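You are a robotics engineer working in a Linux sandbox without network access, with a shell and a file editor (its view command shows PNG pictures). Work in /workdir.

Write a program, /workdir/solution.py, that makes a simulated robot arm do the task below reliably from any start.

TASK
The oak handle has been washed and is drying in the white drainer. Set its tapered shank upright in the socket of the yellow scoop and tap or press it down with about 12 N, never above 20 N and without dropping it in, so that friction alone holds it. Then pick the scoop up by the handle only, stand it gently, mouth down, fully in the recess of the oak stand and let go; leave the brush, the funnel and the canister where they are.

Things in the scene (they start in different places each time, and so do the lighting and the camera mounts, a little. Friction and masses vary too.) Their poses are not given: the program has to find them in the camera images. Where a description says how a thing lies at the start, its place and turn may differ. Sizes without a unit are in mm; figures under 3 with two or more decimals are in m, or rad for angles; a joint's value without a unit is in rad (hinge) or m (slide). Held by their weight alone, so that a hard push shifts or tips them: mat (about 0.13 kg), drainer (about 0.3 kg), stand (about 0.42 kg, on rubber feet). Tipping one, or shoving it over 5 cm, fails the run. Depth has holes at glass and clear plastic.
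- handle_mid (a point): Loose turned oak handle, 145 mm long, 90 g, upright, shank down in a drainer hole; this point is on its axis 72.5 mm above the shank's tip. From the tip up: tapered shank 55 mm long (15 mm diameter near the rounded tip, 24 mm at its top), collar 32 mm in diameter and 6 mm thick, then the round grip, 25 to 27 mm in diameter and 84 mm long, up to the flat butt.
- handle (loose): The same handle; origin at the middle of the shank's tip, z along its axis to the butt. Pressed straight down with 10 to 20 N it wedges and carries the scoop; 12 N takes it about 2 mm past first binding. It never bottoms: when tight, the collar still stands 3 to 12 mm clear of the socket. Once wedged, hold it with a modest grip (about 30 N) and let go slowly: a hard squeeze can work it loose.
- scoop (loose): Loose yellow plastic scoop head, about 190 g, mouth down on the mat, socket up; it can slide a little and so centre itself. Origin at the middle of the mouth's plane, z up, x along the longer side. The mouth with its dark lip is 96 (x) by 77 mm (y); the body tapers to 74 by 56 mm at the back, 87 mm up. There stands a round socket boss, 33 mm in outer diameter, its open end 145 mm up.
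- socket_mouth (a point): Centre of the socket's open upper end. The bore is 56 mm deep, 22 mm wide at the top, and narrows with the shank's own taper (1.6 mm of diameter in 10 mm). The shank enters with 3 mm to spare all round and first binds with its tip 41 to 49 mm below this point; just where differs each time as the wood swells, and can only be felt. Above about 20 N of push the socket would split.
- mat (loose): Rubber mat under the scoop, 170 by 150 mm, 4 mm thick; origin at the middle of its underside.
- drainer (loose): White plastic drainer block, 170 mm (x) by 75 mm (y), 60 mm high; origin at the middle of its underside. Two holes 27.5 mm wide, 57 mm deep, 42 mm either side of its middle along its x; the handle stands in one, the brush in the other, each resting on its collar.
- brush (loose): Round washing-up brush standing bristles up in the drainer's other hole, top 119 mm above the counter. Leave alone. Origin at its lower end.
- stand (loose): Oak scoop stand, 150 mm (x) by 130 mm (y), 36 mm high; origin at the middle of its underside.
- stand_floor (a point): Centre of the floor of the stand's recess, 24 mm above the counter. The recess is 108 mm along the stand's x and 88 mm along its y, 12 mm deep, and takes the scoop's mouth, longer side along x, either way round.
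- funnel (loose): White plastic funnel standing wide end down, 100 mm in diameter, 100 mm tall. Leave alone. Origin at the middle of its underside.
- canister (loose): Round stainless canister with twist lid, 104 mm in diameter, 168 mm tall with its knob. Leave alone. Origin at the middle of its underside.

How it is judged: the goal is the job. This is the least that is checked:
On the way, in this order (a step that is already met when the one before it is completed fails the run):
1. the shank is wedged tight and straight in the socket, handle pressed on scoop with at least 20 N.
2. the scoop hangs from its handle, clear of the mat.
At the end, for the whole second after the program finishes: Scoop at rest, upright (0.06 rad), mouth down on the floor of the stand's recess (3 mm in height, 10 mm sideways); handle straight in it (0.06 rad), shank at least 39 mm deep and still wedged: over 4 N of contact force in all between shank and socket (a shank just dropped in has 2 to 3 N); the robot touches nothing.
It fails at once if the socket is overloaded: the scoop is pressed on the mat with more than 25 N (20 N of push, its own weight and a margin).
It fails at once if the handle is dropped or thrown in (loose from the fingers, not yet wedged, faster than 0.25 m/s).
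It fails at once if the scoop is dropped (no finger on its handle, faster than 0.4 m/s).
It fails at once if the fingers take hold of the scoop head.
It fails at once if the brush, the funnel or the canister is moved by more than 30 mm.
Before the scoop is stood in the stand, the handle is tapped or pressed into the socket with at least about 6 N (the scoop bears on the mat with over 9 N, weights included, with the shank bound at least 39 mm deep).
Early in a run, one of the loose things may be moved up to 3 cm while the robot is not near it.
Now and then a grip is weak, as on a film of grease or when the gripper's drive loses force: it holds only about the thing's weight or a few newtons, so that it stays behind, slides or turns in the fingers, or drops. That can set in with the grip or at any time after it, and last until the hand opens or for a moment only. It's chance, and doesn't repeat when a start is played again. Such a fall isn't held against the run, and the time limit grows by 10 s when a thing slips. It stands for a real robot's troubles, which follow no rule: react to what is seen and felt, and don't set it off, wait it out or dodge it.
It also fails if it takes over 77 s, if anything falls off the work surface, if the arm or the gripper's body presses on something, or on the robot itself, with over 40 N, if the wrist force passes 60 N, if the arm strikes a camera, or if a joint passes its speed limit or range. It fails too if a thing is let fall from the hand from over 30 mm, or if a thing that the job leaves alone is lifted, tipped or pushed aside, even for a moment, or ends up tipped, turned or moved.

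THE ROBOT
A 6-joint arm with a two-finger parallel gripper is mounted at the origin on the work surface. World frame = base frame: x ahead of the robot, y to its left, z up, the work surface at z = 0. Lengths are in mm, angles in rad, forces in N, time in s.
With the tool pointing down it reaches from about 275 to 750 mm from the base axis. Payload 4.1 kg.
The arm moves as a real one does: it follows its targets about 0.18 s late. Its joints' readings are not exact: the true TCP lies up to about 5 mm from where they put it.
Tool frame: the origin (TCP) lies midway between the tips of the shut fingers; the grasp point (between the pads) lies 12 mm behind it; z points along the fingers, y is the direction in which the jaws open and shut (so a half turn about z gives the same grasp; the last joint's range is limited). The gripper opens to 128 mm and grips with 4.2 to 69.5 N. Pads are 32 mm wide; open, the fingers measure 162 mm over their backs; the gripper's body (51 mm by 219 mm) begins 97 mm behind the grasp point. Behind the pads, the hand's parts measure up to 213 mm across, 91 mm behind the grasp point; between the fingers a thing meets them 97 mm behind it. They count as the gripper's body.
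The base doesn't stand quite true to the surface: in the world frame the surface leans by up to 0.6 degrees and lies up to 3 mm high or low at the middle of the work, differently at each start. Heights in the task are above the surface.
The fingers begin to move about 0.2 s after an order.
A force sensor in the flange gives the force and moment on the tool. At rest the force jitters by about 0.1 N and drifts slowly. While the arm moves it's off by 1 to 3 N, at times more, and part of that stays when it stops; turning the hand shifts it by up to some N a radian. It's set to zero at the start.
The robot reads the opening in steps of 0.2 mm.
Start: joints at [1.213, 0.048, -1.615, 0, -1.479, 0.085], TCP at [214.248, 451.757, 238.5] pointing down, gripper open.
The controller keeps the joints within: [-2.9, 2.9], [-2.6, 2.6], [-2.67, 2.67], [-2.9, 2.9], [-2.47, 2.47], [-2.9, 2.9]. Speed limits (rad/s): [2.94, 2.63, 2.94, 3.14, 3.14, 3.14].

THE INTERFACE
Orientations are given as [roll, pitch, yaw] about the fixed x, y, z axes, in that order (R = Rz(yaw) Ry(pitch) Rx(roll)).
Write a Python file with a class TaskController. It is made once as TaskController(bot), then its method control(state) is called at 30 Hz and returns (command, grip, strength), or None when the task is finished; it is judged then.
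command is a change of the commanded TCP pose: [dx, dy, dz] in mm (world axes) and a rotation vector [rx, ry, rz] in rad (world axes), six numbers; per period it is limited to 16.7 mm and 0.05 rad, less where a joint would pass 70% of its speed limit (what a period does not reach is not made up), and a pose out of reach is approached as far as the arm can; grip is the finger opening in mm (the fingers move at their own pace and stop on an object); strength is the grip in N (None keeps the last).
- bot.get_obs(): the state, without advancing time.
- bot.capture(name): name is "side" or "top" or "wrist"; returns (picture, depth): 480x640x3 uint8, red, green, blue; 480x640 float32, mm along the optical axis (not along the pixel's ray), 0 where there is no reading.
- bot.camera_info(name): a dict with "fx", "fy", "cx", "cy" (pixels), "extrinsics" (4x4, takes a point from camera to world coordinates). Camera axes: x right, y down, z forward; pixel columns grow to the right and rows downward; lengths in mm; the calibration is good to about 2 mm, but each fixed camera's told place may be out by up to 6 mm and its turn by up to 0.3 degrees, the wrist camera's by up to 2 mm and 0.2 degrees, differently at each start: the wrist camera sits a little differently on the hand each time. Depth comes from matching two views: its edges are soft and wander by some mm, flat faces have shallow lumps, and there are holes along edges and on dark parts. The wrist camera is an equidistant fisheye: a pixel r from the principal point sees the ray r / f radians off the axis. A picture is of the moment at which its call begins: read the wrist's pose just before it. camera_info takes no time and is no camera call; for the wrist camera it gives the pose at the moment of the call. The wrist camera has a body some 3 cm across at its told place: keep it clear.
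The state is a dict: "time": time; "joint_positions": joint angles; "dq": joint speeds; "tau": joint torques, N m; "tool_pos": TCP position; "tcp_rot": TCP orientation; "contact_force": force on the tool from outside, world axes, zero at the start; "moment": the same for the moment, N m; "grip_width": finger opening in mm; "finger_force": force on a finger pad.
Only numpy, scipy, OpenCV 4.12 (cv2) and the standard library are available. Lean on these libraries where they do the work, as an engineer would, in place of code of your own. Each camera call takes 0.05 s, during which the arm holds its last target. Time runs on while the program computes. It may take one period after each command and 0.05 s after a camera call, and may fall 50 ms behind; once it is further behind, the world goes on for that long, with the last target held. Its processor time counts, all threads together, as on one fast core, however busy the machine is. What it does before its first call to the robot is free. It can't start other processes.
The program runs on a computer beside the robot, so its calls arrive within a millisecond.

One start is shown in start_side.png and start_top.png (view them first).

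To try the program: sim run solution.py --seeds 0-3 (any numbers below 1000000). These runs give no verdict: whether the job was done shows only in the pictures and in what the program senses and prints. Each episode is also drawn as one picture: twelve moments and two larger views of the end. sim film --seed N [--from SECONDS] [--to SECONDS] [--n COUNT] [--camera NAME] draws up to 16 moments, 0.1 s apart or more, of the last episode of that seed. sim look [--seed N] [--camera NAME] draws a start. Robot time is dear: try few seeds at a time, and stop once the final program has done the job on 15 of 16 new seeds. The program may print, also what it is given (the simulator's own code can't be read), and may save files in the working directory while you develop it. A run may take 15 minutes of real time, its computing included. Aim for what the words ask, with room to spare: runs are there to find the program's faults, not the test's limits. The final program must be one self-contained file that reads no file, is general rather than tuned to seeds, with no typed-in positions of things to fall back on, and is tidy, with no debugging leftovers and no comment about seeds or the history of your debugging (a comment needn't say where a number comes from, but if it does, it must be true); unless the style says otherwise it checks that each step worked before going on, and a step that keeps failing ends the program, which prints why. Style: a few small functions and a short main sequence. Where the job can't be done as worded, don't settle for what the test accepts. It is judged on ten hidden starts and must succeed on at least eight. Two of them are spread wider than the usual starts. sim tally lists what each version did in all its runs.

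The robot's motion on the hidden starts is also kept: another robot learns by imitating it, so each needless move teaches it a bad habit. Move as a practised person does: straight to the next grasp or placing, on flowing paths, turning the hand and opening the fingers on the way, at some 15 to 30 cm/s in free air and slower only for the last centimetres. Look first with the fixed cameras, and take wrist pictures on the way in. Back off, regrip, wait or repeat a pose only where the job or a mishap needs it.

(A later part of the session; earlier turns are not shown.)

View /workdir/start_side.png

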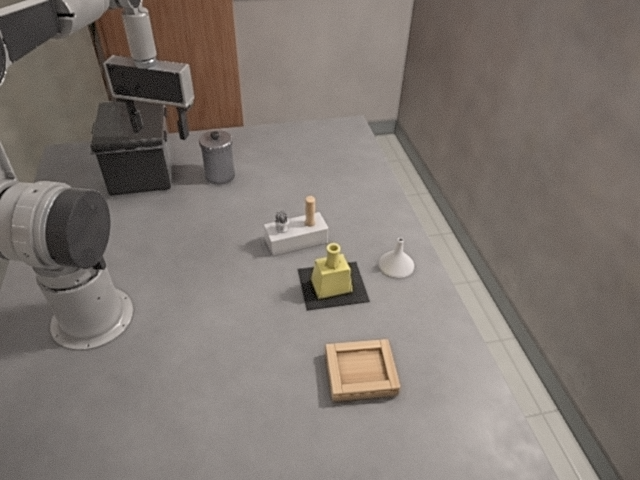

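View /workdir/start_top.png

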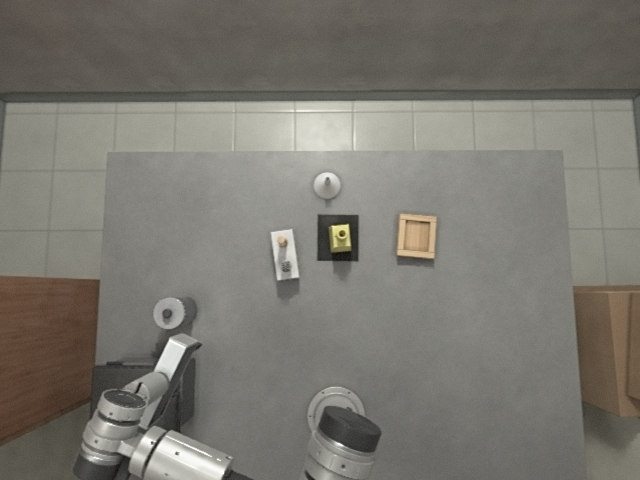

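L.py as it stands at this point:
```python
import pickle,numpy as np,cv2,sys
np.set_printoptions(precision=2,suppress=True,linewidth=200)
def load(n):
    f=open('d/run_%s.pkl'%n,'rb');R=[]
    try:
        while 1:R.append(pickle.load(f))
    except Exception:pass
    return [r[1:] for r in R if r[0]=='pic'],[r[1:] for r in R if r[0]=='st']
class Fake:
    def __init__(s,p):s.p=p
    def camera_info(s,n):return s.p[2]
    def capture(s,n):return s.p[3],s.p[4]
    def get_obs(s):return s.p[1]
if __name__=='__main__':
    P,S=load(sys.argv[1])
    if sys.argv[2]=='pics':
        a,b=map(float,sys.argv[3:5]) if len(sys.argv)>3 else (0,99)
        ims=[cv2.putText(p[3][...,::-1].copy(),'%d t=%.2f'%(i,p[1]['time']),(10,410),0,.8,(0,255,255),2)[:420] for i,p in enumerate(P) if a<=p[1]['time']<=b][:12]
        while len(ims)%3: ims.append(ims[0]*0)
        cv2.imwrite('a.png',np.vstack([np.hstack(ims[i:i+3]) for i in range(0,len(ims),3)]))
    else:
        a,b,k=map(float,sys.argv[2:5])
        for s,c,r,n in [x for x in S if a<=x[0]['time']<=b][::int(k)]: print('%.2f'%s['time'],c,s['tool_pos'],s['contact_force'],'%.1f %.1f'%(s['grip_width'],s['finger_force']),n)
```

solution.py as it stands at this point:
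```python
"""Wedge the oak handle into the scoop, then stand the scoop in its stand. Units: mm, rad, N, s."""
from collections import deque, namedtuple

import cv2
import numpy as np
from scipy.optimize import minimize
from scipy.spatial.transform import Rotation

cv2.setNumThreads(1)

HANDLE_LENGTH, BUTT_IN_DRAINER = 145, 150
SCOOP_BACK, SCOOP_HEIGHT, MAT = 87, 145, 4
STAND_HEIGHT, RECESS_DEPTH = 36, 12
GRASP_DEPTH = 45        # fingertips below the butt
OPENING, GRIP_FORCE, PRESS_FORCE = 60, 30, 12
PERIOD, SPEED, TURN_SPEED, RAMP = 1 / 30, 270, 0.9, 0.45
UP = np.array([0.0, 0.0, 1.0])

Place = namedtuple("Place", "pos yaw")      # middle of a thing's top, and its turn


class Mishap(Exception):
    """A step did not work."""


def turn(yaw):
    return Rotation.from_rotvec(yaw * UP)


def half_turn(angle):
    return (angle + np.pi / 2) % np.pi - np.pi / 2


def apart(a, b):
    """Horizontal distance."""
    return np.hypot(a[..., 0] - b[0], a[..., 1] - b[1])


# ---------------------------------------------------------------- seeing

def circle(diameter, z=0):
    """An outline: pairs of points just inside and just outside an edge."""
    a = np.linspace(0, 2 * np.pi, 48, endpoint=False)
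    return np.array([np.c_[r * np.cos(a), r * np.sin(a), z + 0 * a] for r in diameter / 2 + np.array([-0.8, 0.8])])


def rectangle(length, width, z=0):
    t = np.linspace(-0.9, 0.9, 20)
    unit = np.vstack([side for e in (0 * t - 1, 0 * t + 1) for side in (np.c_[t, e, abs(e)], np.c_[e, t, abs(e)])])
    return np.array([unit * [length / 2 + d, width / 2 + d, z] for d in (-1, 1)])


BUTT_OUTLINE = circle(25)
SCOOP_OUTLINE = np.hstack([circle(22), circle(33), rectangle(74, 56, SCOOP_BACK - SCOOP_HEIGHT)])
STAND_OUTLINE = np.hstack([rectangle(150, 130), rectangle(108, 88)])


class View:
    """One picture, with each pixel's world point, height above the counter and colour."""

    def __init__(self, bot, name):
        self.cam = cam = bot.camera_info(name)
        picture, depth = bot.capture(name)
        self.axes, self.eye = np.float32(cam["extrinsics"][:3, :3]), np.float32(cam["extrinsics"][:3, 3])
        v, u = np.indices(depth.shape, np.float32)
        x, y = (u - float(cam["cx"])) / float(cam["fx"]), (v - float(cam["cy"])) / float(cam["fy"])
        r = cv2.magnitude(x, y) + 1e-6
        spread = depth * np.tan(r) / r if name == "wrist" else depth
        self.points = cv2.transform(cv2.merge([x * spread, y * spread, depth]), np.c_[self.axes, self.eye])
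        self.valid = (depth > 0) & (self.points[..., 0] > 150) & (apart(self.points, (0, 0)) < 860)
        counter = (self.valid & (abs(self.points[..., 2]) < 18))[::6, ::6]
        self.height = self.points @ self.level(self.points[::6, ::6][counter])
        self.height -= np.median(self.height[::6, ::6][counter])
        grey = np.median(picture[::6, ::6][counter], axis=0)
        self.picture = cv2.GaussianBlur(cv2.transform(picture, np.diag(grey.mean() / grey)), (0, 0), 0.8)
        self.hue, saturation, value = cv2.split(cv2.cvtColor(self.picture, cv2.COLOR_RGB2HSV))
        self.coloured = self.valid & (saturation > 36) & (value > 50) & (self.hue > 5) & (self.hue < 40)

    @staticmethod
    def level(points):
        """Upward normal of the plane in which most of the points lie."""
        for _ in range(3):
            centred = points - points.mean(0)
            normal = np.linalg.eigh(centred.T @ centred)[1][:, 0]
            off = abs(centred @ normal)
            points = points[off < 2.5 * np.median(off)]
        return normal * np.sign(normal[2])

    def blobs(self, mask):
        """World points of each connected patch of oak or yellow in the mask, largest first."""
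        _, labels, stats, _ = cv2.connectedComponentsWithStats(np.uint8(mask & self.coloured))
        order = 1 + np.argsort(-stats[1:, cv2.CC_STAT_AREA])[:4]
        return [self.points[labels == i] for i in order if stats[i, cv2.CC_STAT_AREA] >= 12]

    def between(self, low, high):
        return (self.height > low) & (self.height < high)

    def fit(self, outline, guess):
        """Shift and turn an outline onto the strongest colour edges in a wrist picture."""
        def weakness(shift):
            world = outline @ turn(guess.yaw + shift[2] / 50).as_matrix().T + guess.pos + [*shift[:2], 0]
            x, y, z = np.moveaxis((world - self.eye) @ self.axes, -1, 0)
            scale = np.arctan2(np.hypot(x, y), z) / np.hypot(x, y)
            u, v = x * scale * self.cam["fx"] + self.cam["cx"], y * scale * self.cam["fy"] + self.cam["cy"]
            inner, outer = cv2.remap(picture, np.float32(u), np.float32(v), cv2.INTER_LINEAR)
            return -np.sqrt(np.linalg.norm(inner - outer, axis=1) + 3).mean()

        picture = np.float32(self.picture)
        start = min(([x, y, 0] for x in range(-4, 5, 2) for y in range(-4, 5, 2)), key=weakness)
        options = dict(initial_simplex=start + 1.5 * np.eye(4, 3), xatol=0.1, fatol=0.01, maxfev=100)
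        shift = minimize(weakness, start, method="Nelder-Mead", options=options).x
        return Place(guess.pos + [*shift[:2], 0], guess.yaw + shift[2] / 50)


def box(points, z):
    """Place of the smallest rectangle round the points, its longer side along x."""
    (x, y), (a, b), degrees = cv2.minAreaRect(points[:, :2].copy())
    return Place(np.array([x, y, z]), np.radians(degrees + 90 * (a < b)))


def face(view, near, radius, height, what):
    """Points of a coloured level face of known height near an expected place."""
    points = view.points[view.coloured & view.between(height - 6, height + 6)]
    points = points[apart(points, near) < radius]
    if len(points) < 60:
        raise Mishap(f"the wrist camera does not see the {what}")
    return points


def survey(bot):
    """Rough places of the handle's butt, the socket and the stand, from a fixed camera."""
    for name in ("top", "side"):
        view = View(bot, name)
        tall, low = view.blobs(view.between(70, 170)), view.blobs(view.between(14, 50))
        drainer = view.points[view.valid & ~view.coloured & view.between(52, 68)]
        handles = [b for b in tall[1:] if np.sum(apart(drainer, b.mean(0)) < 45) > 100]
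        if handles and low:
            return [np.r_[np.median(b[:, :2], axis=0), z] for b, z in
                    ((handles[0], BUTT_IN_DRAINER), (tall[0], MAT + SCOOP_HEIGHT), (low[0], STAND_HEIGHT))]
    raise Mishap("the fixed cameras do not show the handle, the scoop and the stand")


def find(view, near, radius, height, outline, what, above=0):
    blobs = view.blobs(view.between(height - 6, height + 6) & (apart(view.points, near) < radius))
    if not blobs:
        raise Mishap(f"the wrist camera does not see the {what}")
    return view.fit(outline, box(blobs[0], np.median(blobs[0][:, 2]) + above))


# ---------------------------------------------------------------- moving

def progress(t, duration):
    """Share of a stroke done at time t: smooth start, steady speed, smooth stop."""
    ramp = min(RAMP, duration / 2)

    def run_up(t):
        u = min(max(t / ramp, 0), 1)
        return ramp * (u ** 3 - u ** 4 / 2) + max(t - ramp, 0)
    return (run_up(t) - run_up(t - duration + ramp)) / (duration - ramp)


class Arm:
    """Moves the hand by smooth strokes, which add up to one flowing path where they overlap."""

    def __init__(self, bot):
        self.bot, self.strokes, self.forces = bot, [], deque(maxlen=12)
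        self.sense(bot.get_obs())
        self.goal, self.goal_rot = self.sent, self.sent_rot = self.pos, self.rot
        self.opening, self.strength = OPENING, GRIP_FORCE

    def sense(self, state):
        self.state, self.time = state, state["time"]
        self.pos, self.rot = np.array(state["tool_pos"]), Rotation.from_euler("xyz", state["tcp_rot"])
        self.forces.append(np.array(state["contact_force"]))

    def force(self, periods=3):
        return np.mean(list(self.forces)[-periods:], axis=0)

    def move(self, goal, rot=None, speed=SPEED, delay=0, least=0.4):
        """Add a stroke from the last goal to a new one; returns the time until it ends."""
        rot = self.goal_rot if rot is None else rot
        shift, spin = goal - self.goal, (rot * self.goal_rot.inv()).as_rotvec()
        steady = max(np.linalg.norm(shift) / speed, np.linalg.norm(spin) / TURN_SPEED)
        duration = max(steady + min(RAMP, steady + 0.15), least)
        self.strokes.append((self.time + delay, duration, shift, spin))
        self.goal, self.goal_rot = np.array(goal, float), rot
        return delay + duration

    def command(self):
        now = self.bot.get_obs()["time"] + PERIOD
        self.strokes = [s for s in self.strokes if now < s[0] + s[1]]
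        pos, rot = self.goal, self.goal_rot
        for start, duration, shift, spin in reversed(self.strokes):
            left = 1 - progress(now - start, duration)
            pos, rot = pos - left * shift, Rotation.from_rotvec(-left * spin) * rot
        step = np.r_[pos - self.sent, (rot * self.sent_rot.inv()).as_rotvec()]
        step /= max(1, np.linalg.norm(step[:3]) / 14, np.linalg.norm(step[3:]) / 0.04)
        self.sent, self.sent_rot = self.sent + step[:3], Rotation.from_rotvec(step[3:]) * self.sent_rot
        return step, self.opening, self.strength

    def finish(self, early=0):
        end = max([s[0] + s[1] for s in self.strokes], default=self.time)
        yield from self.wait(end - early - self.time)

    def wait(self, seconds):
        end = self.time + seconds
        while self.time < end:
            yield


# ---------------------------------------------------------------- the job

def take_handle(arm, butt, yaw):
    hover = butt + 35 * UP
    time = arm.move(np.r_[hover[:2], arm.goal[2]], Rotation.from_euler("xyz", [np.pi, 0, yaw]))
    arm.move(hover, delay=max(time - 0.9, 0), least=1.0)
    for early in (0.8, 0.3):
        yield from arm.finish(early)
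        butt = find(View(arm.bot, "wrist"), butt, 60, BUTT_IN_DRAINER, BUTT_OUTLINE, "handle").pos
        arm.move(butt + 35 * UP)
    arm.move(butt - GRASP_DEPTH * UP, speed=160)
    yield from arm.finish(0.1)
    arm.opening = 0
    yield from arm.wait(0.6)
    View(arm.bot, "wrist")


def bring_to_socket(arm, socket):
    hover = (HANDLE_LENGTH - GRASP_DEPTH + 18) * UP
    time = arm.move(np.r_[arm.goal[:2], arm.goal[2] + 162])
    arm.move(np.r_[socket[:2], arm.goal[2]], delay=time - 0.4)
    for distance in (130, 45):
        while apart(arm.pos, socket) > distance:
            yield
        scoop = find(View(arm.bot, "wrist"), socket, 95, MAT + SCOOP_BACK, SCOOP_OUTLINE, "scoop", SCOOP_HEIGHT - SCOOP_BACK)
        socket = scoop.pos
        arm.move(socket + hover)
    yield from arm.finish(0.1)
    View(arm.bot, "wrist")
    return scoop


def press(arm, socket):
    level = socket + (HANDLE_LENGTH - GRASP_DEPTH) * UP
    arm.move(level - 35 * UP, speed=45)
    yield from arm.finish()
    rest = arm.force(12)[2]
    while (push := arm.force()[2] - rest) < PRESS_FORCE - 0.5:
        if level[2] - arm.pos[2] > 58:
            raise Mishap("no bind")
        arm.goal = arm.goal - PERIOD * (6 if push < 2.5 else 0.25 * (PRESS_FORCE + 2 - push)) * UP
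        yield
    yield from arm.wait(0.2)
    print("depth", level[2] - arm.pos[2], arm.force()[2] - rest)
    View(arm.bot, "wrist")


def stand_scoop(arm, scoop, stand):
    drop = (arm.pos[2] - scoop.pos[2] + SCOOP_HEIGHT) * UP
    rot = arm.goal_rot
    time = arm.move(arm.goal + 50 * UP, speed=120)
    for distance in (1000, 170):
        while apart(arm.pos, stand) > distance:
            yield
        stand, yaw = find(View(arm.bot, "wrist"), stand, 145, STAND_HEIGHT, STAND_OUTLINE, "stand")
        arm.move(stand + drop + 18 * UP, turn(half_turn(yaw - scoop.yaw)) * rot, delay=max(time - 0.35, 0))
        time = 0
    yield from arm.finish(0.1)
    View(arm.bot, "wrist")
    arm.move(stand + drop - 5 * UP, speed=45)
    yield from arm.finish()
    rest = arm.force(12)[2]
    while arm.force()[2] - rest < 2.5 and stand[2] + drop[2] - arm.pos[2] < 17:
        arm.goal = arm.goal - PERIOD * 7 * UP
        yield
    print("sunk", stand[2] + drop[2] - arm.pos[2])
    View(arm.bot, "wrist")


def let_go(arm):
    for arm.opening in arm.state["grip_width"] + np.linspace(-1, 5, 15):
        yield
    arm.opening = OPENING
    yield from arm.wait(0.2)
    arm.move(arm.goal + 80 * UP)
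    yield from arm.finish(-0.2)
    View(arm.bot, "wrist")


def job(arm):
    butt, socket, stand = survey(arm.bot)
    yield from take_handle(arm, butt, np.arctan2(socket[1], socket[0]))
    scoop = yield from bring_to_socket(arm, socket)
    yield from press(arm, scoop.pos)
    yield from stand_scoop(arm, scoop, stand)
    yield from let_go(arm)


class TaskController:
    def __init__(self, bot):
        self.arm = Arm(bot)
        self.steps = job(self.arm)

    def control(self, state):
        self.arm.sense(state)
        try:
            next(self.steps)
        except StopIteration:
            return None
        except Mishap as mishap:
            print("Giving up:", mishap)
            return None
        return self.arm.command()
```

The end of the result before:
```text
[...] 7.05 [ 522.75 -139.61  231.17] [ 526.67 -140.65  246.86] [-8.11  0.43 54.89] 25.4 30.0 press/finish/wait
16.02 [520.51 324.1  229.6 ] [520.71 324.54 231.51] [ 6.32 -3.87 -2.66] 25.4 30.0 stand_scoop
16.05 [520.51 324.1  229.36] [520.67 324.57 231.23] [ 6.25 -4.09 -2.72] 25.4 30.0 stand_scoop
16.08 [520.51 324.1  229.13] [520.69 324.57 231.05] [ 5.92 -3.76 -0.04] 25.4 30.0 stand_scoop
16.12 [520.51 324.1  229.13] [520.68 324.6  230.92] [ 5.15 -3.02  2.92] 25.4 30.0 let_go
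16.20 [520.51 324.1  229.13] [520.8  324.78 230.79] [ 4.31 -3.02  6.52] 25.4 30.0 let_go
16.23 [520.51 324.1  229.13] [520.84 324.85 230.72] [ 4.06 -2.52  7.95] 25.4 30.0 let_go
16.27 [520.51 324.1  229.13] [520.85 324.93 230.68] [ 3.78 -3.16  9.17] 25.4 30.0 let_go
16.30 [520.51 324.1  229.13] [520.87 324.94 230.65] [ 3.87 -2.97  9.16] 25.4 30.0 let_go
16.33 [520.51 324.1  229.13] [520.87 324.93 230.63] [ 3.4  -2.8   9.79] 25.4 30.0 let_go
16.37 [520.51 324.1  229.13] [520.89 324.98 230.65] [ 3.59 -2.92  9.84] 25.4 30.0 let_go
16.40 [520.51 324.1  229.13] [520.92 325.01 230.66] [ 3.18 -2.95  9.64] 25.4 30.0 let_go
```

```bash
cd /workdir; cp solution.py v1.py; mkdir -p old; cp d/run_* old/; cat > solution.py <<'E'
"""Wedge the oak handle into the scoop, then stand the scoop in its stand. Units: mm, rad, N, s.

The steps are generators: each `yield` lets one control period pass.
"""
from collections import deque, namedtuple

import cv2
import numpy as np
from scipy.optimize import minimize
from scipy.spatial.transform import Rotation

cv2.setNumThreads(1)

HANDLE_LENGTH, BUTT_IN_DRAINER = 145, 150
SCOOP_HEIGHT, BOSS_HEIGHT, MAT = 145, 58, 4
STAND_HEIGHT, RECESS_DEPTH = 36, 12
GRASP_DEPTH = 45        # fingertips below the butt
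CLEARANCE = 16          # under a carried thing
OPENING, GRIP_FORCE, PRESS_FORCE = 60, 30, 12
PERIOD, SPEED, TURN_SPEED, RAMP = 1 / 30, 270, 0.9, 0.45
ATTEMPTS = 5
UP = np.array([0.0, 0.0, 1.0])

Place = namedtuple("Place", "pos yaw", defaults=[None])     # middle of a thing's top; its turn, if known


class Mishap(Exception):
    """A step did not work."""


def turn(yaw):
    return Rotation.from_rotvec(yaw * UP)


def least_turn(angle):
    """The same turn, as small as possible, for a thing that fits either way round."""
    return (angle + np.pi / 2) % np.pi - np.pi / 2


def apart(a, b):
    """Horizontal distance."""
    return np.hypot(a[..., 0] - b[0], a[..., 1] - b[1])


# ---------------------------------------------------------------- seeing

def circle(diameter):
    """An outline: pairs of points, one just inside and one just outside an edge."""
    a = np.linspace(0, 2 * np.pi, 48, endpoint=False)
    return np.array([(diameter / 2 + d) * np.c_[np.cos(a), np.sin(a), 0 * a] for d in (-0.8, 0.8)])


def rectangle(length, width, z=0):
    t, one = np.linspace(-0.9, 0.9, 20), np.ones(20)
    unit = np.vstack([side for e in (-one, one) for side in (np.c_[t, e, one], np.c_[e, t, one])])
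    return np.array([unit * [length / 2 + d, width / 2 + d, z] for d in (-1, 1)])


def grid(reach, cell):
    """Level square of points round the origin."""
    ticks = cell * np.arange(-(reach // cell), reach // cell + 1)
    x, y = np.meshgrid(ticks, ticks)
    return np.dstack([x, y, 0 * x])


class Face:
    """The level face by which a thing is known. It lies within `heights`, `sunk` below the thing's top."""

    def __init__(self, name, colour, heights, radius, covers, outline, turns, sunk=0):
        self.name, self.colour, self.heights, self.outline, self.sunk = name, colour, heights, outline, sunk
        self.reach, self.cell = radius + 50, max(1.5, radius / 33)
        self.stencils = {}
        for yaw in np.linspace(0, np.pi, turns, endpoint=False):
            cells = abs(grid(radius, self.cell) @ turn(yaw).as_matrix())
            self.stencils[yaw] = np.float32(covers(cells[..., 0], cells[..., 1]))


BUTT = Face("handle", "oak", (135, 420), 15, lambda x, y: np.hypot(x, y) < 13, circle(25), turns=1)
SCOOP = Face("scoop", "yellow", (80, 260), 48, lambda x, y: (x < 37) & (y < 28),
             np.hstack([circle(22), circle(33), rectangle(74, 56, -BOSS_HEIGHT)]), turns=36, sunk=BOSS_HEIGHT)
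STAND = Face("stand", "oak", (31, 42), 100, lambda x, y: (x < 75) & (y < 65) & ((x > 54) | (y > 44)),
             np.hstack([rectangle(150, 130), rectangle(108, 88)]), turns=72)


def plane_normal(points):
    """Upward normal of the plane in which most of the points lie."""
    for _ in range(3):
        centred = points - points.mean(0)
        normal = np.linalg.eigh(centred.T @ centred)[1][:, 0]
        off = abs(centred @ normal)
        points = points[off < 2.5 * np.median(off)]
    return normal * np.sign(normal[2])


class View:
    """One picture, with each pixel's world point, height above the counter and white-balanced colour."""

    def __init__(self, bot, name, hue_split=0):
        self.cam = cam = bot.camera_info(name)
        picture, depth = bot.capture(name)
        v, u = np.indices(depth.shape, np.float32)
        x, y = (u - float(cam["cx"])) / float(cam["fx"]), (v - float(cam["cy"])) / float(cam["fy"])
        r = cv2.magnitude(x, y) + 1e-6
        spread = depth * np.tan(r) / r if name == "wrist" else depth
        self.points = cv2.transform(cv2.merge([x * spread, y * spread, depth]), cam["extrinsics"][:3])
        x, y, z = cv2.split(self.points)
        self.valid = (depth > 0) & (x > 150) & (cv2.magnitude(x, y) < 880)
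        counter = (self.valid & (abs(z) < 20))[::6, ::6]
        self.up = plane_normal(self.points[::6, ::6][counter])
        self.height = cv2.transform(self.points, self.up[None])
        self.height -= np.median(self.height[::6, ::6][counter])
        grey = np.median(picture[::6, ::6][counter], axis=0)
        picture = cv2.GaussianBlur(cv2.transform(picture, np.diag(grey.mean() / grey)), (0, 0), 0.8)
        self.picture = np.float32(picture)
        self.hue, saturation, value = cv2.split(cv2.cvtColor(picture, cv2.COLOR_RGB2HSV))
        self.coloured = self.valid & (saturation > 36) & (value > 40) & (self.hue > 5) & (self.hue < 40)
        self.masks = {"oak": self.coloured & (self.hue < hue_split), "yellow": self.coloured & (self.hue >= hue_split)}

    def between(self, low, high):
        return self.valid & (self.height > low) & (self.height < high)

    def sample(self, image, points):
        """Values of a wrist image where the world points appear."""
        pose = self.cam["extrinsics"]
        x, y, z = np.moveaxis((points - pose[:3, 3]) @ pose[:3, :3], -1, 0)
        r = np.hypot(x, y) + 1e-9
        scale = np.arctan2(r, z) / r
        u, v = x * scale * self.cam["fx"] + self.cam["cx"], y * scale * self.cam["fy"] + self.cam["cy"]
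        return cv2.remap(image, np.float32(u), np.float32(v), cv2.INTER_LINEAR)


def match_depth(view, face, guess):
    """Slide the face's stencils over the depth picture. Hidden parts count neither for nor against."""
    mask = view.masks[face.colour] & view.between(*face.heights)
    points, heights = view.points[mask], view.height[mask]
    near = apart(points, guess.pos) < face.reach
    if near.sum() < 50:
        raise Mishap(f"the {face.name} is not in sight")
    level = np.convolve(np.bincount(np.int32(heights[near])), np.ones(3), "same").argmax() + 0.5
    z = np.median(points[near & (abs(heights - level) < 3), 2])
    votes = np.float32(mask & view.between(level - 5, level + 5)) - view.between(-50, level - 5)
    cells = grid(face.reach, face.cell) + [*guess.pos[:2], z]
    votes = view.sample(votes, cells)
    scores = {yaw: cv2.matchTemplate(votes, stencil, cv2.TM_CCORR) / stencil.sum()
              for yaw, stencil in face.stencils.items()
              if guess.yaw is None or abs(least_turn(yaw - guess.yaw)) < 0.5}
    yaw = max(scores, key=lambda yaw: scores[yaw].max())
    _, score, _, (column, row) = cv2.minMaxLoc(scores[yaw])
    view.score = score
    if score < 0.25:
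        raise Mishap(f"too little of the {face.name} is in sight")
    middle = len(face.stencils[yaw]) // 2
    return Place(cells[row + middle, column + middle] + face.sunk * UP, yaw)


def find(view, face, guess):
    """Place of a thing in a wrist picture: first by depth, then by laying its outline on the colour edges."""
    def shifted(by):
        return Place(rough.pos + [by[0], by[1], 0], rough.yaw + by[2] / 50)

    def weakness(by):
        pos, yaw = shifted(by)
        inner, outer = view.sample(view.picture, face.outline @ turn(yaw).as_matrix().T + pos)
        return -np.sqrt(np.linalg.norm(inner - outer, axis=1) + 3).mean()

    rough = match_depth(view, face, guess)
    start = min(([x, y, 0] for x in (-3, -1, 1, 3) for y in (-3, -1, 1, 3)), key=weakness)
    options = dict(initial_simplex=start + 1.5 * np.eye(4, 3), xatol=0.15, fatol=0.02, maxfev=70)
    return shifted(minimize(weakness, start, method="Nelder-Mead", options=options).x)


def patches(mask):
    """Masks of the largest connected patches, largest first."""
    _, labels, stats, _ = cv2.connectedComponentsWithStats(np.uint8(mask))
    areas = stats[1:, cv2.CC_STAT_AREA]
    return [labels == i + 1 for i in np.argsort(-areas)[:4] if areas[i] >= 12]


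class Scene:
    """What is known of the things, starting from a fixed camera's picture."""

    def __init__(self, bot):
        self.bot, self.joined, self.wedged = bot, False, False
        if not (self.survey("top") or self.survey("side")):
            raise Mishap("the fixed cameras do not show the handle, the scoop and the stand")

    def survey(self, camera):
        view = View(self.bot, camera)
        tall, low = (patches(view.coloured & view.between(*band)) for band in ((70, 170), (14, 50)))
        drainer = view.points[~view.coloured & view.between(52, 68)]
        handles = [p for p in tall[1:] if np.sum(apart(drainer, view.points[p].mean(0)) < 45) > 100]
        if not (handles and low):
            return False
        self.hue_split = (view.hue[handles[0]].mean() + view.hue[tall[0]].mean()) / 2
        self.butt = Place(np.r_[np.median(view.points[handles[0]], axis=0)[:2], BUTT_IN_DRAINER])
        self.scoop = Place(np.r_[np.median(view.points[tall[0]], axis=0)[:2], MAT + SCOOP_HEIGHT])
        middle, (a, b), degrees = cv2.minAreaRect(view.points[low[0]][:, :2].copy())
        self.stand = Place(np.r_[middle, STAND_HEIGHT], np.radians(degrees + 90 * (a < b)))
        clutter = view.points[~view.coloured & view.between(45, 175)]
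        self.clutter = clutter[(apart(clutter, self.scoop.pos) > 75) & (apart(clutter, self.stand.pos) > 110)]
        return True

    def look(self):
        return View(self.bot, "wrist", self.hue_split)
E
cat > t2.py <<'E'
from L import *
import glob,time,solution as s
from solution import *
for f in sorted(glob.glob('d/run_*')):
    n=f[6:-4];P,S=load(n); t=time.process_time(); sc=Scene(Fake(P[0])); print(n,sc.butt.pos,sc.scoop.pos,sc.stand.pos,least_turn(sc.stand.yaw).round(3),round(time.process_time()-t,3))
    for i,p in enumerate(P):
        if i in(0,7): continue
        t=time.process_time();v=View(Fake(p),'wrist',sc.hue_split);t1=time.process_time()-t;tcp=p[1]['tool_pos'];R=Rotation.from_euler('xyz',p[1]['tcp_rot']);o=[]
        def F(face,g,tool=False):
            try:
                r=find(v,face,g);o.append('%s %s %.3f s%.2f'%(face.name,R.inv().apply(r.pos-tcp) if tool else r.pos,least_turn(r.yaw)*(face is not BUTT),v.score));return r
            except Mishap as m:o.append(str(m))
        if i<3: 
            r=F(BUTT,sc.butt); o.append('h%.1f'%np.median(v.height[v.valid&(apart(v.points,r.pos)<8)&(v.height>140)])+str(v.up*100))
        else:
            b=F(BUTT,Place(tcp),1)
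            if 3<i<7: F(SCOOP,sc.scoop)
            if i>7: F(SCOOP,Place(tcp),1);F(STAND,sc.stand)
        print('  ',i,'%.0f/%.0fms'%(t1*1e3,(time.process_time()-t)*1e3),' | '.join(o))
E
OPENBLAS_NUM_THREADS=1 python3 t2.py
```

```text
46420 [430.44 209.27 150.  ] [604.78 -52.42 149.  ] [ 449.26 -318.98   36.  ] 0.248 0.038
   1 14/25ms handle [430.46 215.43 151.09] 0.000 s0.73 | h150.8[ -0.5   -0.17 100.  ]
   2 22/33ms handle [427.56 215.5  151.14] 0.000 s0.64 | h351.1[ -0.35  -0.2  100.  ]
   3 8/13ms handle [  1.57   0.98 -44.72] 0.000 s0.88
   4 9/35ms handle [  1.65   0.63 -44.69] 0.000 s0.87 | scoop [615.84 -65.11 148.54] -0.003 s0.53
   5 10/35ms handle [ -0.33   0.66 -44.67] -0.000 s0.83 | scoop [614.87 -64.71 148.36] -0.003 s0.43
   6 9/32ms handle [  1.27   0.28 -44.63] 0.000 s0.85 | scoop [615.22 -64.29 148.28] 0.007 s0.43
   8 12/54ms handle [  1.32   0.47 -44.73] 0.000 s0.86 | scoop [-1.59 -0.06 52.03] 0.004 s0.41 | stand [ 431.99 -328.     34.49] 0.255 s0.37
   9 10/51ms handle [ -0.01   0.68 -44.64] 0.000 s0.85 | scoop [-2.7   1.4  52.21] -0.508 s0.38 | stand [ 430.91 -326.88   33.22] 0.255 s0.81
   10 7/48ms handle [  1.52   0.77 -44.64] 0.000 s0.87 | scoop [-1.01  0.36 52.2 ] 0.207 s0.38 | stand [ 430.84 -325.26   32.14] 0.256 s0.55
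   11 8/47ms handle [  1.78   0.94 -44.64] 0.000 s0.84 | scoop [-0.84  0.61 52.16] 0.279 s0.38 | stand [ 431.07 -325.54   32.25] 0.257 s0.56
   12 9/49ms handle [ 0.55  1.02 33.78] 0.000 s0.68 | scoop [ -1.3    0.67 130.68] 0.249 s0.41 | stand [ 430.46 -325.78   31.76] 0.254 s0.59
49025 [ 491.76 -211.96  150.  ] [514.89 -10.35 149.  ] [521.78 351.97  36.  ] 0.169 0.016
   1 12/22ms handle [ 486.48 -219.68  154.2 ] 0.000 s0.67 | h148.6[  0.43  -0.4  100.  ]
   2 8/18ms handle [ 486.01 -221.57  154.09] -0.000 s0.66 | h266.0[  0.52  -0.54 100.  ]
   3 9/17ms handle [  0.38   1.07 -42.97] -0.000 s0.79
   4 7/28ms handle [ -0.65   1.62 -42.94] -0.000 s0.79 | scoop [512.73 -21.7  155.2 ] -0.178 s0.42
   5 7/29ms handle [ -0.7    1.53 -42.92] -0.000 s0.83 | scoop [513.16 -21.17 155.6 ] -0.180 s0.36
   6 9/32ms handle [  0.35   1.61 -42.95] 0.000 s0.81 | scoop [513.99 -21.43 155.46] -0.166 s0.40
   8 8/49ms handle [  0.06   1.49 -43.01] 0.000 s0.81 | scoop [ 1.54  1.07 53.07] -0.154 s0.40 | stand [519.33 323.01  43.81] 0.184 s0.75
   9 7/47ms handle [  0.68   1.91 -42.91] 0.000 s0.79 | scoop [-4.4   0.05 53.29] 0.028 s0.40 | stand [520.52 324.    44.57] 0.183 s0.68
   10 7/49ms handle [  0.75   2.17 -42.86] 0.000 s0.82 | scoop [-3.07 -0.15 53.23] 0.179 s0.38 | stand [520.7  325.38  45.21] 0.174 s0.43
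   11 6/49ms handle [ -0.67   1.5  -42.91] 0.000 s0.80 | scoop [-2.92  0.33 53.08] 0.181 s0.39 | stand [520.73 325.2   44.97] 0.179 s0.51
   12 6/49ms handle [-1.   -0.5  34.13] 0.000 s0.67 | scoop [ -3.82  -1.29 130.03] 0.184 s0.34 | stand [520.72 325.51  45.7 ] 0.181 s0.52
51007 [ 531.56 -351.58  150.  ] [ 650.74 -141.39  149.  ] [461.48 395.24  36.  ] -0.097 0.01
   1 7/17ms handle [ 530.67 -361.08  152.45] 0.000 s0.55 | h150.6[ 1.24  0.02 99.99]
   2 7/16ms handle [ 529.26 -362.24  152.65] -0.000 s0.70 | h342.5[ 1.25 -0.09 99.99]
   3 7/12ms handle [ -0.04   1.54 -45.16] 0.000 s0.83
   4 6/30ms handle [ -0.01   1.54 -45.3 ] 0.000 s0.82 | scoop [ 655.44 -151.86  150.48] -0.143 s0.50
   5 8/31ms handle [ -0.08   1.52 -45.23] 0.000 s0.83 | scoop [ 655.51 -152.28  150.89] -0.142 s0.44
   6 8/29ms handle [ -0.07   1.51 -45.28] 0.000 s0.82 | scoop [ 655.9  -152.63  151.05] -0.149 s0.39
   8 6/30ms handle [  2.21   1.75 -55.1 ] 0.000 s0.84 | scoop [ 3.76  0.55 42.62] -0.143 s0.37 | the stand is not in sight
57240 [ 589.37 -369.52  150.  ] [581.75 -20.57 149.  ] [496.37 206.88  36.  ] -0.283 0.012
   1 8/17ms handle [ 596.56 -379.06  152.57] 0.000 s0.69 | h149.7[ 1.1   0.41 99.99]
   2 7/17ms handle [ 596.98 -380.34  152.8 ] -0.000 s0.65 | h276.2[ 1.23  0.29 99.99]
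   3 7/12ms handle [ -0.39   0.38 -43.75] -0.000 s0.88
   4 7/29ms handle [  0.14   0.87 -43.72] 0.000 s0.87 | scoop [591.32 -28.16 151.09] -0.325 s0.44
   5 7/30ms handle [  0.58   1.2  -43.79] -0.000 s0.86 | scoop [591.46 -28.23 151.25] -0.306 s0.40
   6 7/30ms handle [  0.48   1.01 -43.71] 0.000 s0.87 | scoop [591.9  -29.15 151.38] -0.308 s0.43
   8 8/48ms handle [  0.13   0.95 -43.85] 0.000 s0.84 | scoop [-4.58  0.97 52.54] -0.263 s0.39 | stand [515.74 190.02  38.01] -0.264 s0.75
   9 6/47ms handle [  0.34   0.96 -43.75] 0.000 s0.86 | scoop [-5.46  1.23 52.89] -0.252 s0.37 | stand [515.88 189.74  38.16] -0.266 s0.80
   10 8/50ms handle [  0.39   1.   -43.69] -0.000 s0.88 | scoop [-5.5   0.97 52.84] -0.222 s0.38 | stand [516.69 190.27  38.37] -0.264 s0.45
   11 7/50ms handle [  0.42   1.   -43.77] -0.000 s0.87 | scoop [-5.21  0.91 52.8 ] -0.233 s0.39 | stand [516.48 190.38  38.56] -0.266 s0.51
   12 7/49ms handle [-1.44 -0.84 34.23] 0.000 s0.58 | scoop [ -4.8   -1.   130.72] -0.272 s0.41 | stand [516.37 189.73  38.76] -0.267 s0.52
63613 [469.61 228.49 150.  ] [612.91   6.12 149.  ] [ 532.92 -393.77   36.  ] -0.242 0.019
   1 8/18ms handle [469.63 234.05 148.07] 0.000 s0.66 | h149.3[ -0.98   0.15 100.  ]
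   2 7/16ms handle [468.27 233.37 148.24] 0.000 s0.70 | h347.0[ -0.93   0.1  100.  ]
   3 7/14ms handle [  0.74   1.16 -43.49] -0.000 s0.83
   4 7/29ms handle [  1.23   1.33 -43.38] 0.000 s0.79 | scoop [617.66  -0.56 148.71] 0.206 s0.51
   5 8/30ms handle [  1.05   1.31 -43.42] 0.000 s0.80 | scoop [618.07  -0.48 148.65] 0.195 s0.42
   6 7/31ms handle [  0.94   1.24 -43.42] 0.000 s0.82 | scoop [618.15  -0.46 148.78] 0.201 s0.34
   8 6/48ms handle [  1.1    1.29 -43.41] 0.000 s0.84 | scoop [-3.31  0.7  51.59] 0.206 s0.37 | stand [ 550.12 -397.98   34.95] -0.275 s0.65
   9 7/52ms handle [  0.03   0.68 -43.37] 0.000 s0.83 | scoop [-1.41 -0.1  51.55] -0.070 s0.37 | stand [ 548.76 -397.87   34.41] -0.280 s0.79
   10 6/46ms handle [ -0.68   1.06 -43.42] -0.000 s0.81 | scoop [-1.   -0.12 51.67] -0.241 s0.38 | stand [ 548.01 -397.94   34.32] -0.275 s0.39
   11 6/45ms handle [ -0.59   1.02 -43.37] 0.000 s0.81 | scoop [-1.01  0.18 51.72] -0.260 s0.35 | stand [ 548.13 -397.88   34.22] -0.275 s0.51
   12 7/47ms handle [ 0.9   0.34 33.78] 0.000 s0.68 | scoop [ -0.29   0.65 129.02] -0.254 s0.33 | stand [ 547.94 -397.97   34.1 ] -0.278 s0.60
66943 [509.89 256.34 150.  ] [486.93 -50.13 149.  ] [ 595.77 -278.85   36.  ] -0.367 0.011
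   1 6/15ms handle [514.05 249.24 149.05] 0.000 s0.66 | h151.0[ -0.16  -0.33 100.  ]
   2 6/16ms handle [511.8  249.6  148.73] 0.000 s0.57 | h350.2[ -0.05  -0.29 100.  ]
   3 6/12ms handle [ -0.59   1.7  -44.44] 0.000 s0.84
   4 6/30ms handle [ -0.61   1.67 -44.45] 0.000 s0.84 | scoop [491.37 -63.33 145.12] 0.372 s0.51
   5 6/30ms handle [ -0.7    1.69 -44.35] 0.000 s0.87 | scoop [490.77 -62.58 144.57] 0.373 s0.41
   6 7/29ms handle [ -0.66   1.61 -44.41] 0.000 s0.85 | scoop [490.91 -61.7  144.48] 0.373 s0.37
   8 6/48ms handle [ -0.56   1.67 -44.44] 0.000 s0.85 | scoop [-1.2   0.14 54.62] 0.397 s0.42 | stand [ 570.09 -275.19   30.46] -0.367 s0.82
   9 6/45ms handle [  1.01   1.82 -44.4 ] 0.000 s0.90 | scoop [ 3.27 -1.67 54.72] 0.192 s0.40 | stand [ 569.36 -275.21   30.  ] -0.369 s0.81
   10 6/48ms handle [  0.26   1.87 -44.34] 0.000 s0.89 | scoop [-1.6   1.92 54.82] -0.285 s0.40 | stand [ 568.14 -274.52   29.51] -0.369 s0.48
   11 6/47ms handle [  0.2    1.74 -44.36] 0.000 s0.87 | scoop [-1.39  1.88 54.77] -0.447 s0.42 | stand [ 568.3  -274.27   29.61] -0.368 s0.50
   12 6/46ms handle [ 0.72  0.3  33.77] 0.000 s0.71 | scoop [ -0.91   0.21 133.  ] -0.382 s0.39 | stand [ 567.97 -274.52   29.22] -0.371 s0.60
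68536 [635.42 191.34 150.  ] [ 507.74 -110.23  149.  ] [ 578.38 -326.97   36.  ] -0.067 0.011
   1 6/15ms handle [643.63 178.32 150.18] 0.000 s0.63 | h149.8[ 0.93  0.54 99.99]
   2 6/14ms handle [642.92 178.92 150.1 ] 0.000 s0.66 | h337.1[ 0.99  0.51 99.99]
   3 6/12ms handle [  0.29  -0.68 -43.87] -0.000 s0.86
   4 6/29ms handle [  0.24  -0.69 -43.86] -0.000 s0.86 | scoop [ 512.58 -135.12  151.02] -0.395 s0.59
   5 6/28ms handle [  0.39  -0.74 -43.97] 0.000 s0.85 | scoop [ 511.83 -134.71  150.29] -0.411 s0.37
   6 6/29ms handle [  0.53  -0.75 -43.9 ] 0.000 s0.85 | scoop [ 511.92 -134.94  150.23] -0.400 s0.41
74387 [ 519.05 -317.35  150.  ] [584.16  10.87 149.  ] [623.96 302.91  36.  ] -0.366 0.013
   1 8/18ms handle [ 509.84 -328.77  145.82] 0.000 s0.77 | h150.2[  0.18  -0.25 100.  ]
   2 7/16ms handle [ 508.6  -327.91  145.72] 0.000 s0.69 | h264.8[  0.29  -0.34 100.  ]
   3 10/17ms handle [  1.23   2.   -44.93] -0.000 s0.80
   4 7/31ms handle [  1.35   1.89 -44.89] 0.000 s0.84 | scoop [579.86   0.3  146.46] 0.064 s0.50
   5 10/33ms handle [  1.31   1.89 -44.84] 0.000 s0.83 | scoop [579.88  -0.33 146.73] 0.072 s0.47
   6 7/30ms handle [  1.31   1.87 -44.85] 0.000 s0.84 | scoop [580.22  -1.68 146.99] 0.086 s0.38
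   8 7/50ms handle [  1.34   1.61 -44.96] 0.000 s0.82 | scoop [-2.89  1.19 49.81] 0.085 s0.39 | stand [630.96 303.71  34.55] -0.357 s0.84
   9 6/48ms handle [  1.2    1.75 -44.86] -0.000 s0.82 | scoop [-2.75  0.27 49.92] -0.108 s0.39 | stand [631.55 303.97  35.46] -0.362 s0.80
   10 8/50ms handle [  1.21   1.97 -44.86] 0.000 s0.85 | scoop [-2.48  2.83 49.88] -0.342 s0.38 | stand [631.24 304.48  36.61] -0.361 s0.45
   11 7/50ms handle [  1.14   1.97 -44.81] -0.000 s0.80 | scoop [-3.18  0.58 49.87] -0.344 s0.39 | stand [630.87 304.07  36.73] -0.363 s0.56
   12 9/51ms handle [-0.59 -0.49 33.2 ] 0.000 s0.74 | scoop [ -2.69  -0.84 127.91] -0.356 s0.35 | stand [630.89 303.51  36.56] -0.363 s0.56
77416 [ 457.51 -212.87  150.  ] [424.3   99.57 149.  ] [676.8  191.58  36.  ] -0.086 0.01
   1 7/15ms handle [ 453.33 -220.12  150.53] 0.000 s0.66 | h150.2[  0.69   0.66 100.  ]
   2 6/16ms handle [ 452.29 -220.36  150.12] 0.000 s0.70 | h260.5[  0.81   0.53 100.  ]
   3 6/11ms handle [  1.42   0.88 -44.32] 0.000 s0.84
   4 7/30ms handle [  1.72   0.85 -44.34] -0.000 s0.87 | scoop [418.76  95.54 148.2 ] 0.295 s0.49
   5 7/29ms handle [  1.69   0.86 -44.36] -0.000 s0.86 | scoop [418.76  95.02 148.65] 0.307 s0.41
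   6 7/30ms handle [  1.64   0.82 -44.32] 0.000 s0.85 | scoop [419.57  93.53 148.8 ] 0.317 s0.40
   8 7/45ms handle [  1.44   0.68 -44.36] 0.000 s0.87 | scoop [-2.07  0.28 53.37] 0.341 s0.36 | too little of the stand is in sight
   9 7/49ms handle [ -0.55   0.58 -44.27] 0.000 s0.82 | scoop [-4.05 -0.32 53.58] 0.662 s0.37 | stand [689.74 189.94  34.48] -0.101 s0.49
   10 6/46ms handle [  0.98   0.62 -44.18] 0.000 s0.88 | scoop [-3.17 -1.01 53.53] -0.003 s0.38 | stand [689.54 190.47  35.23] -0.109 s0.53
   11 6/46ms handle [  0.91   0.33 -44.22] 0.000 s0.88 | scoop [-3.18 -0.81 53.48] -0.064 s0.38 | stand [689.14 190.47  35.26] -0.107 s0.51
   12 6/45ms handle [-1.03 -3.86 33.68] 0.000 s0.65 | scoop [ -4.36  -1.98 131.55] -0.069 s0.39 | stand [688.92 189.91  35.05] -0.110 s0.56
```

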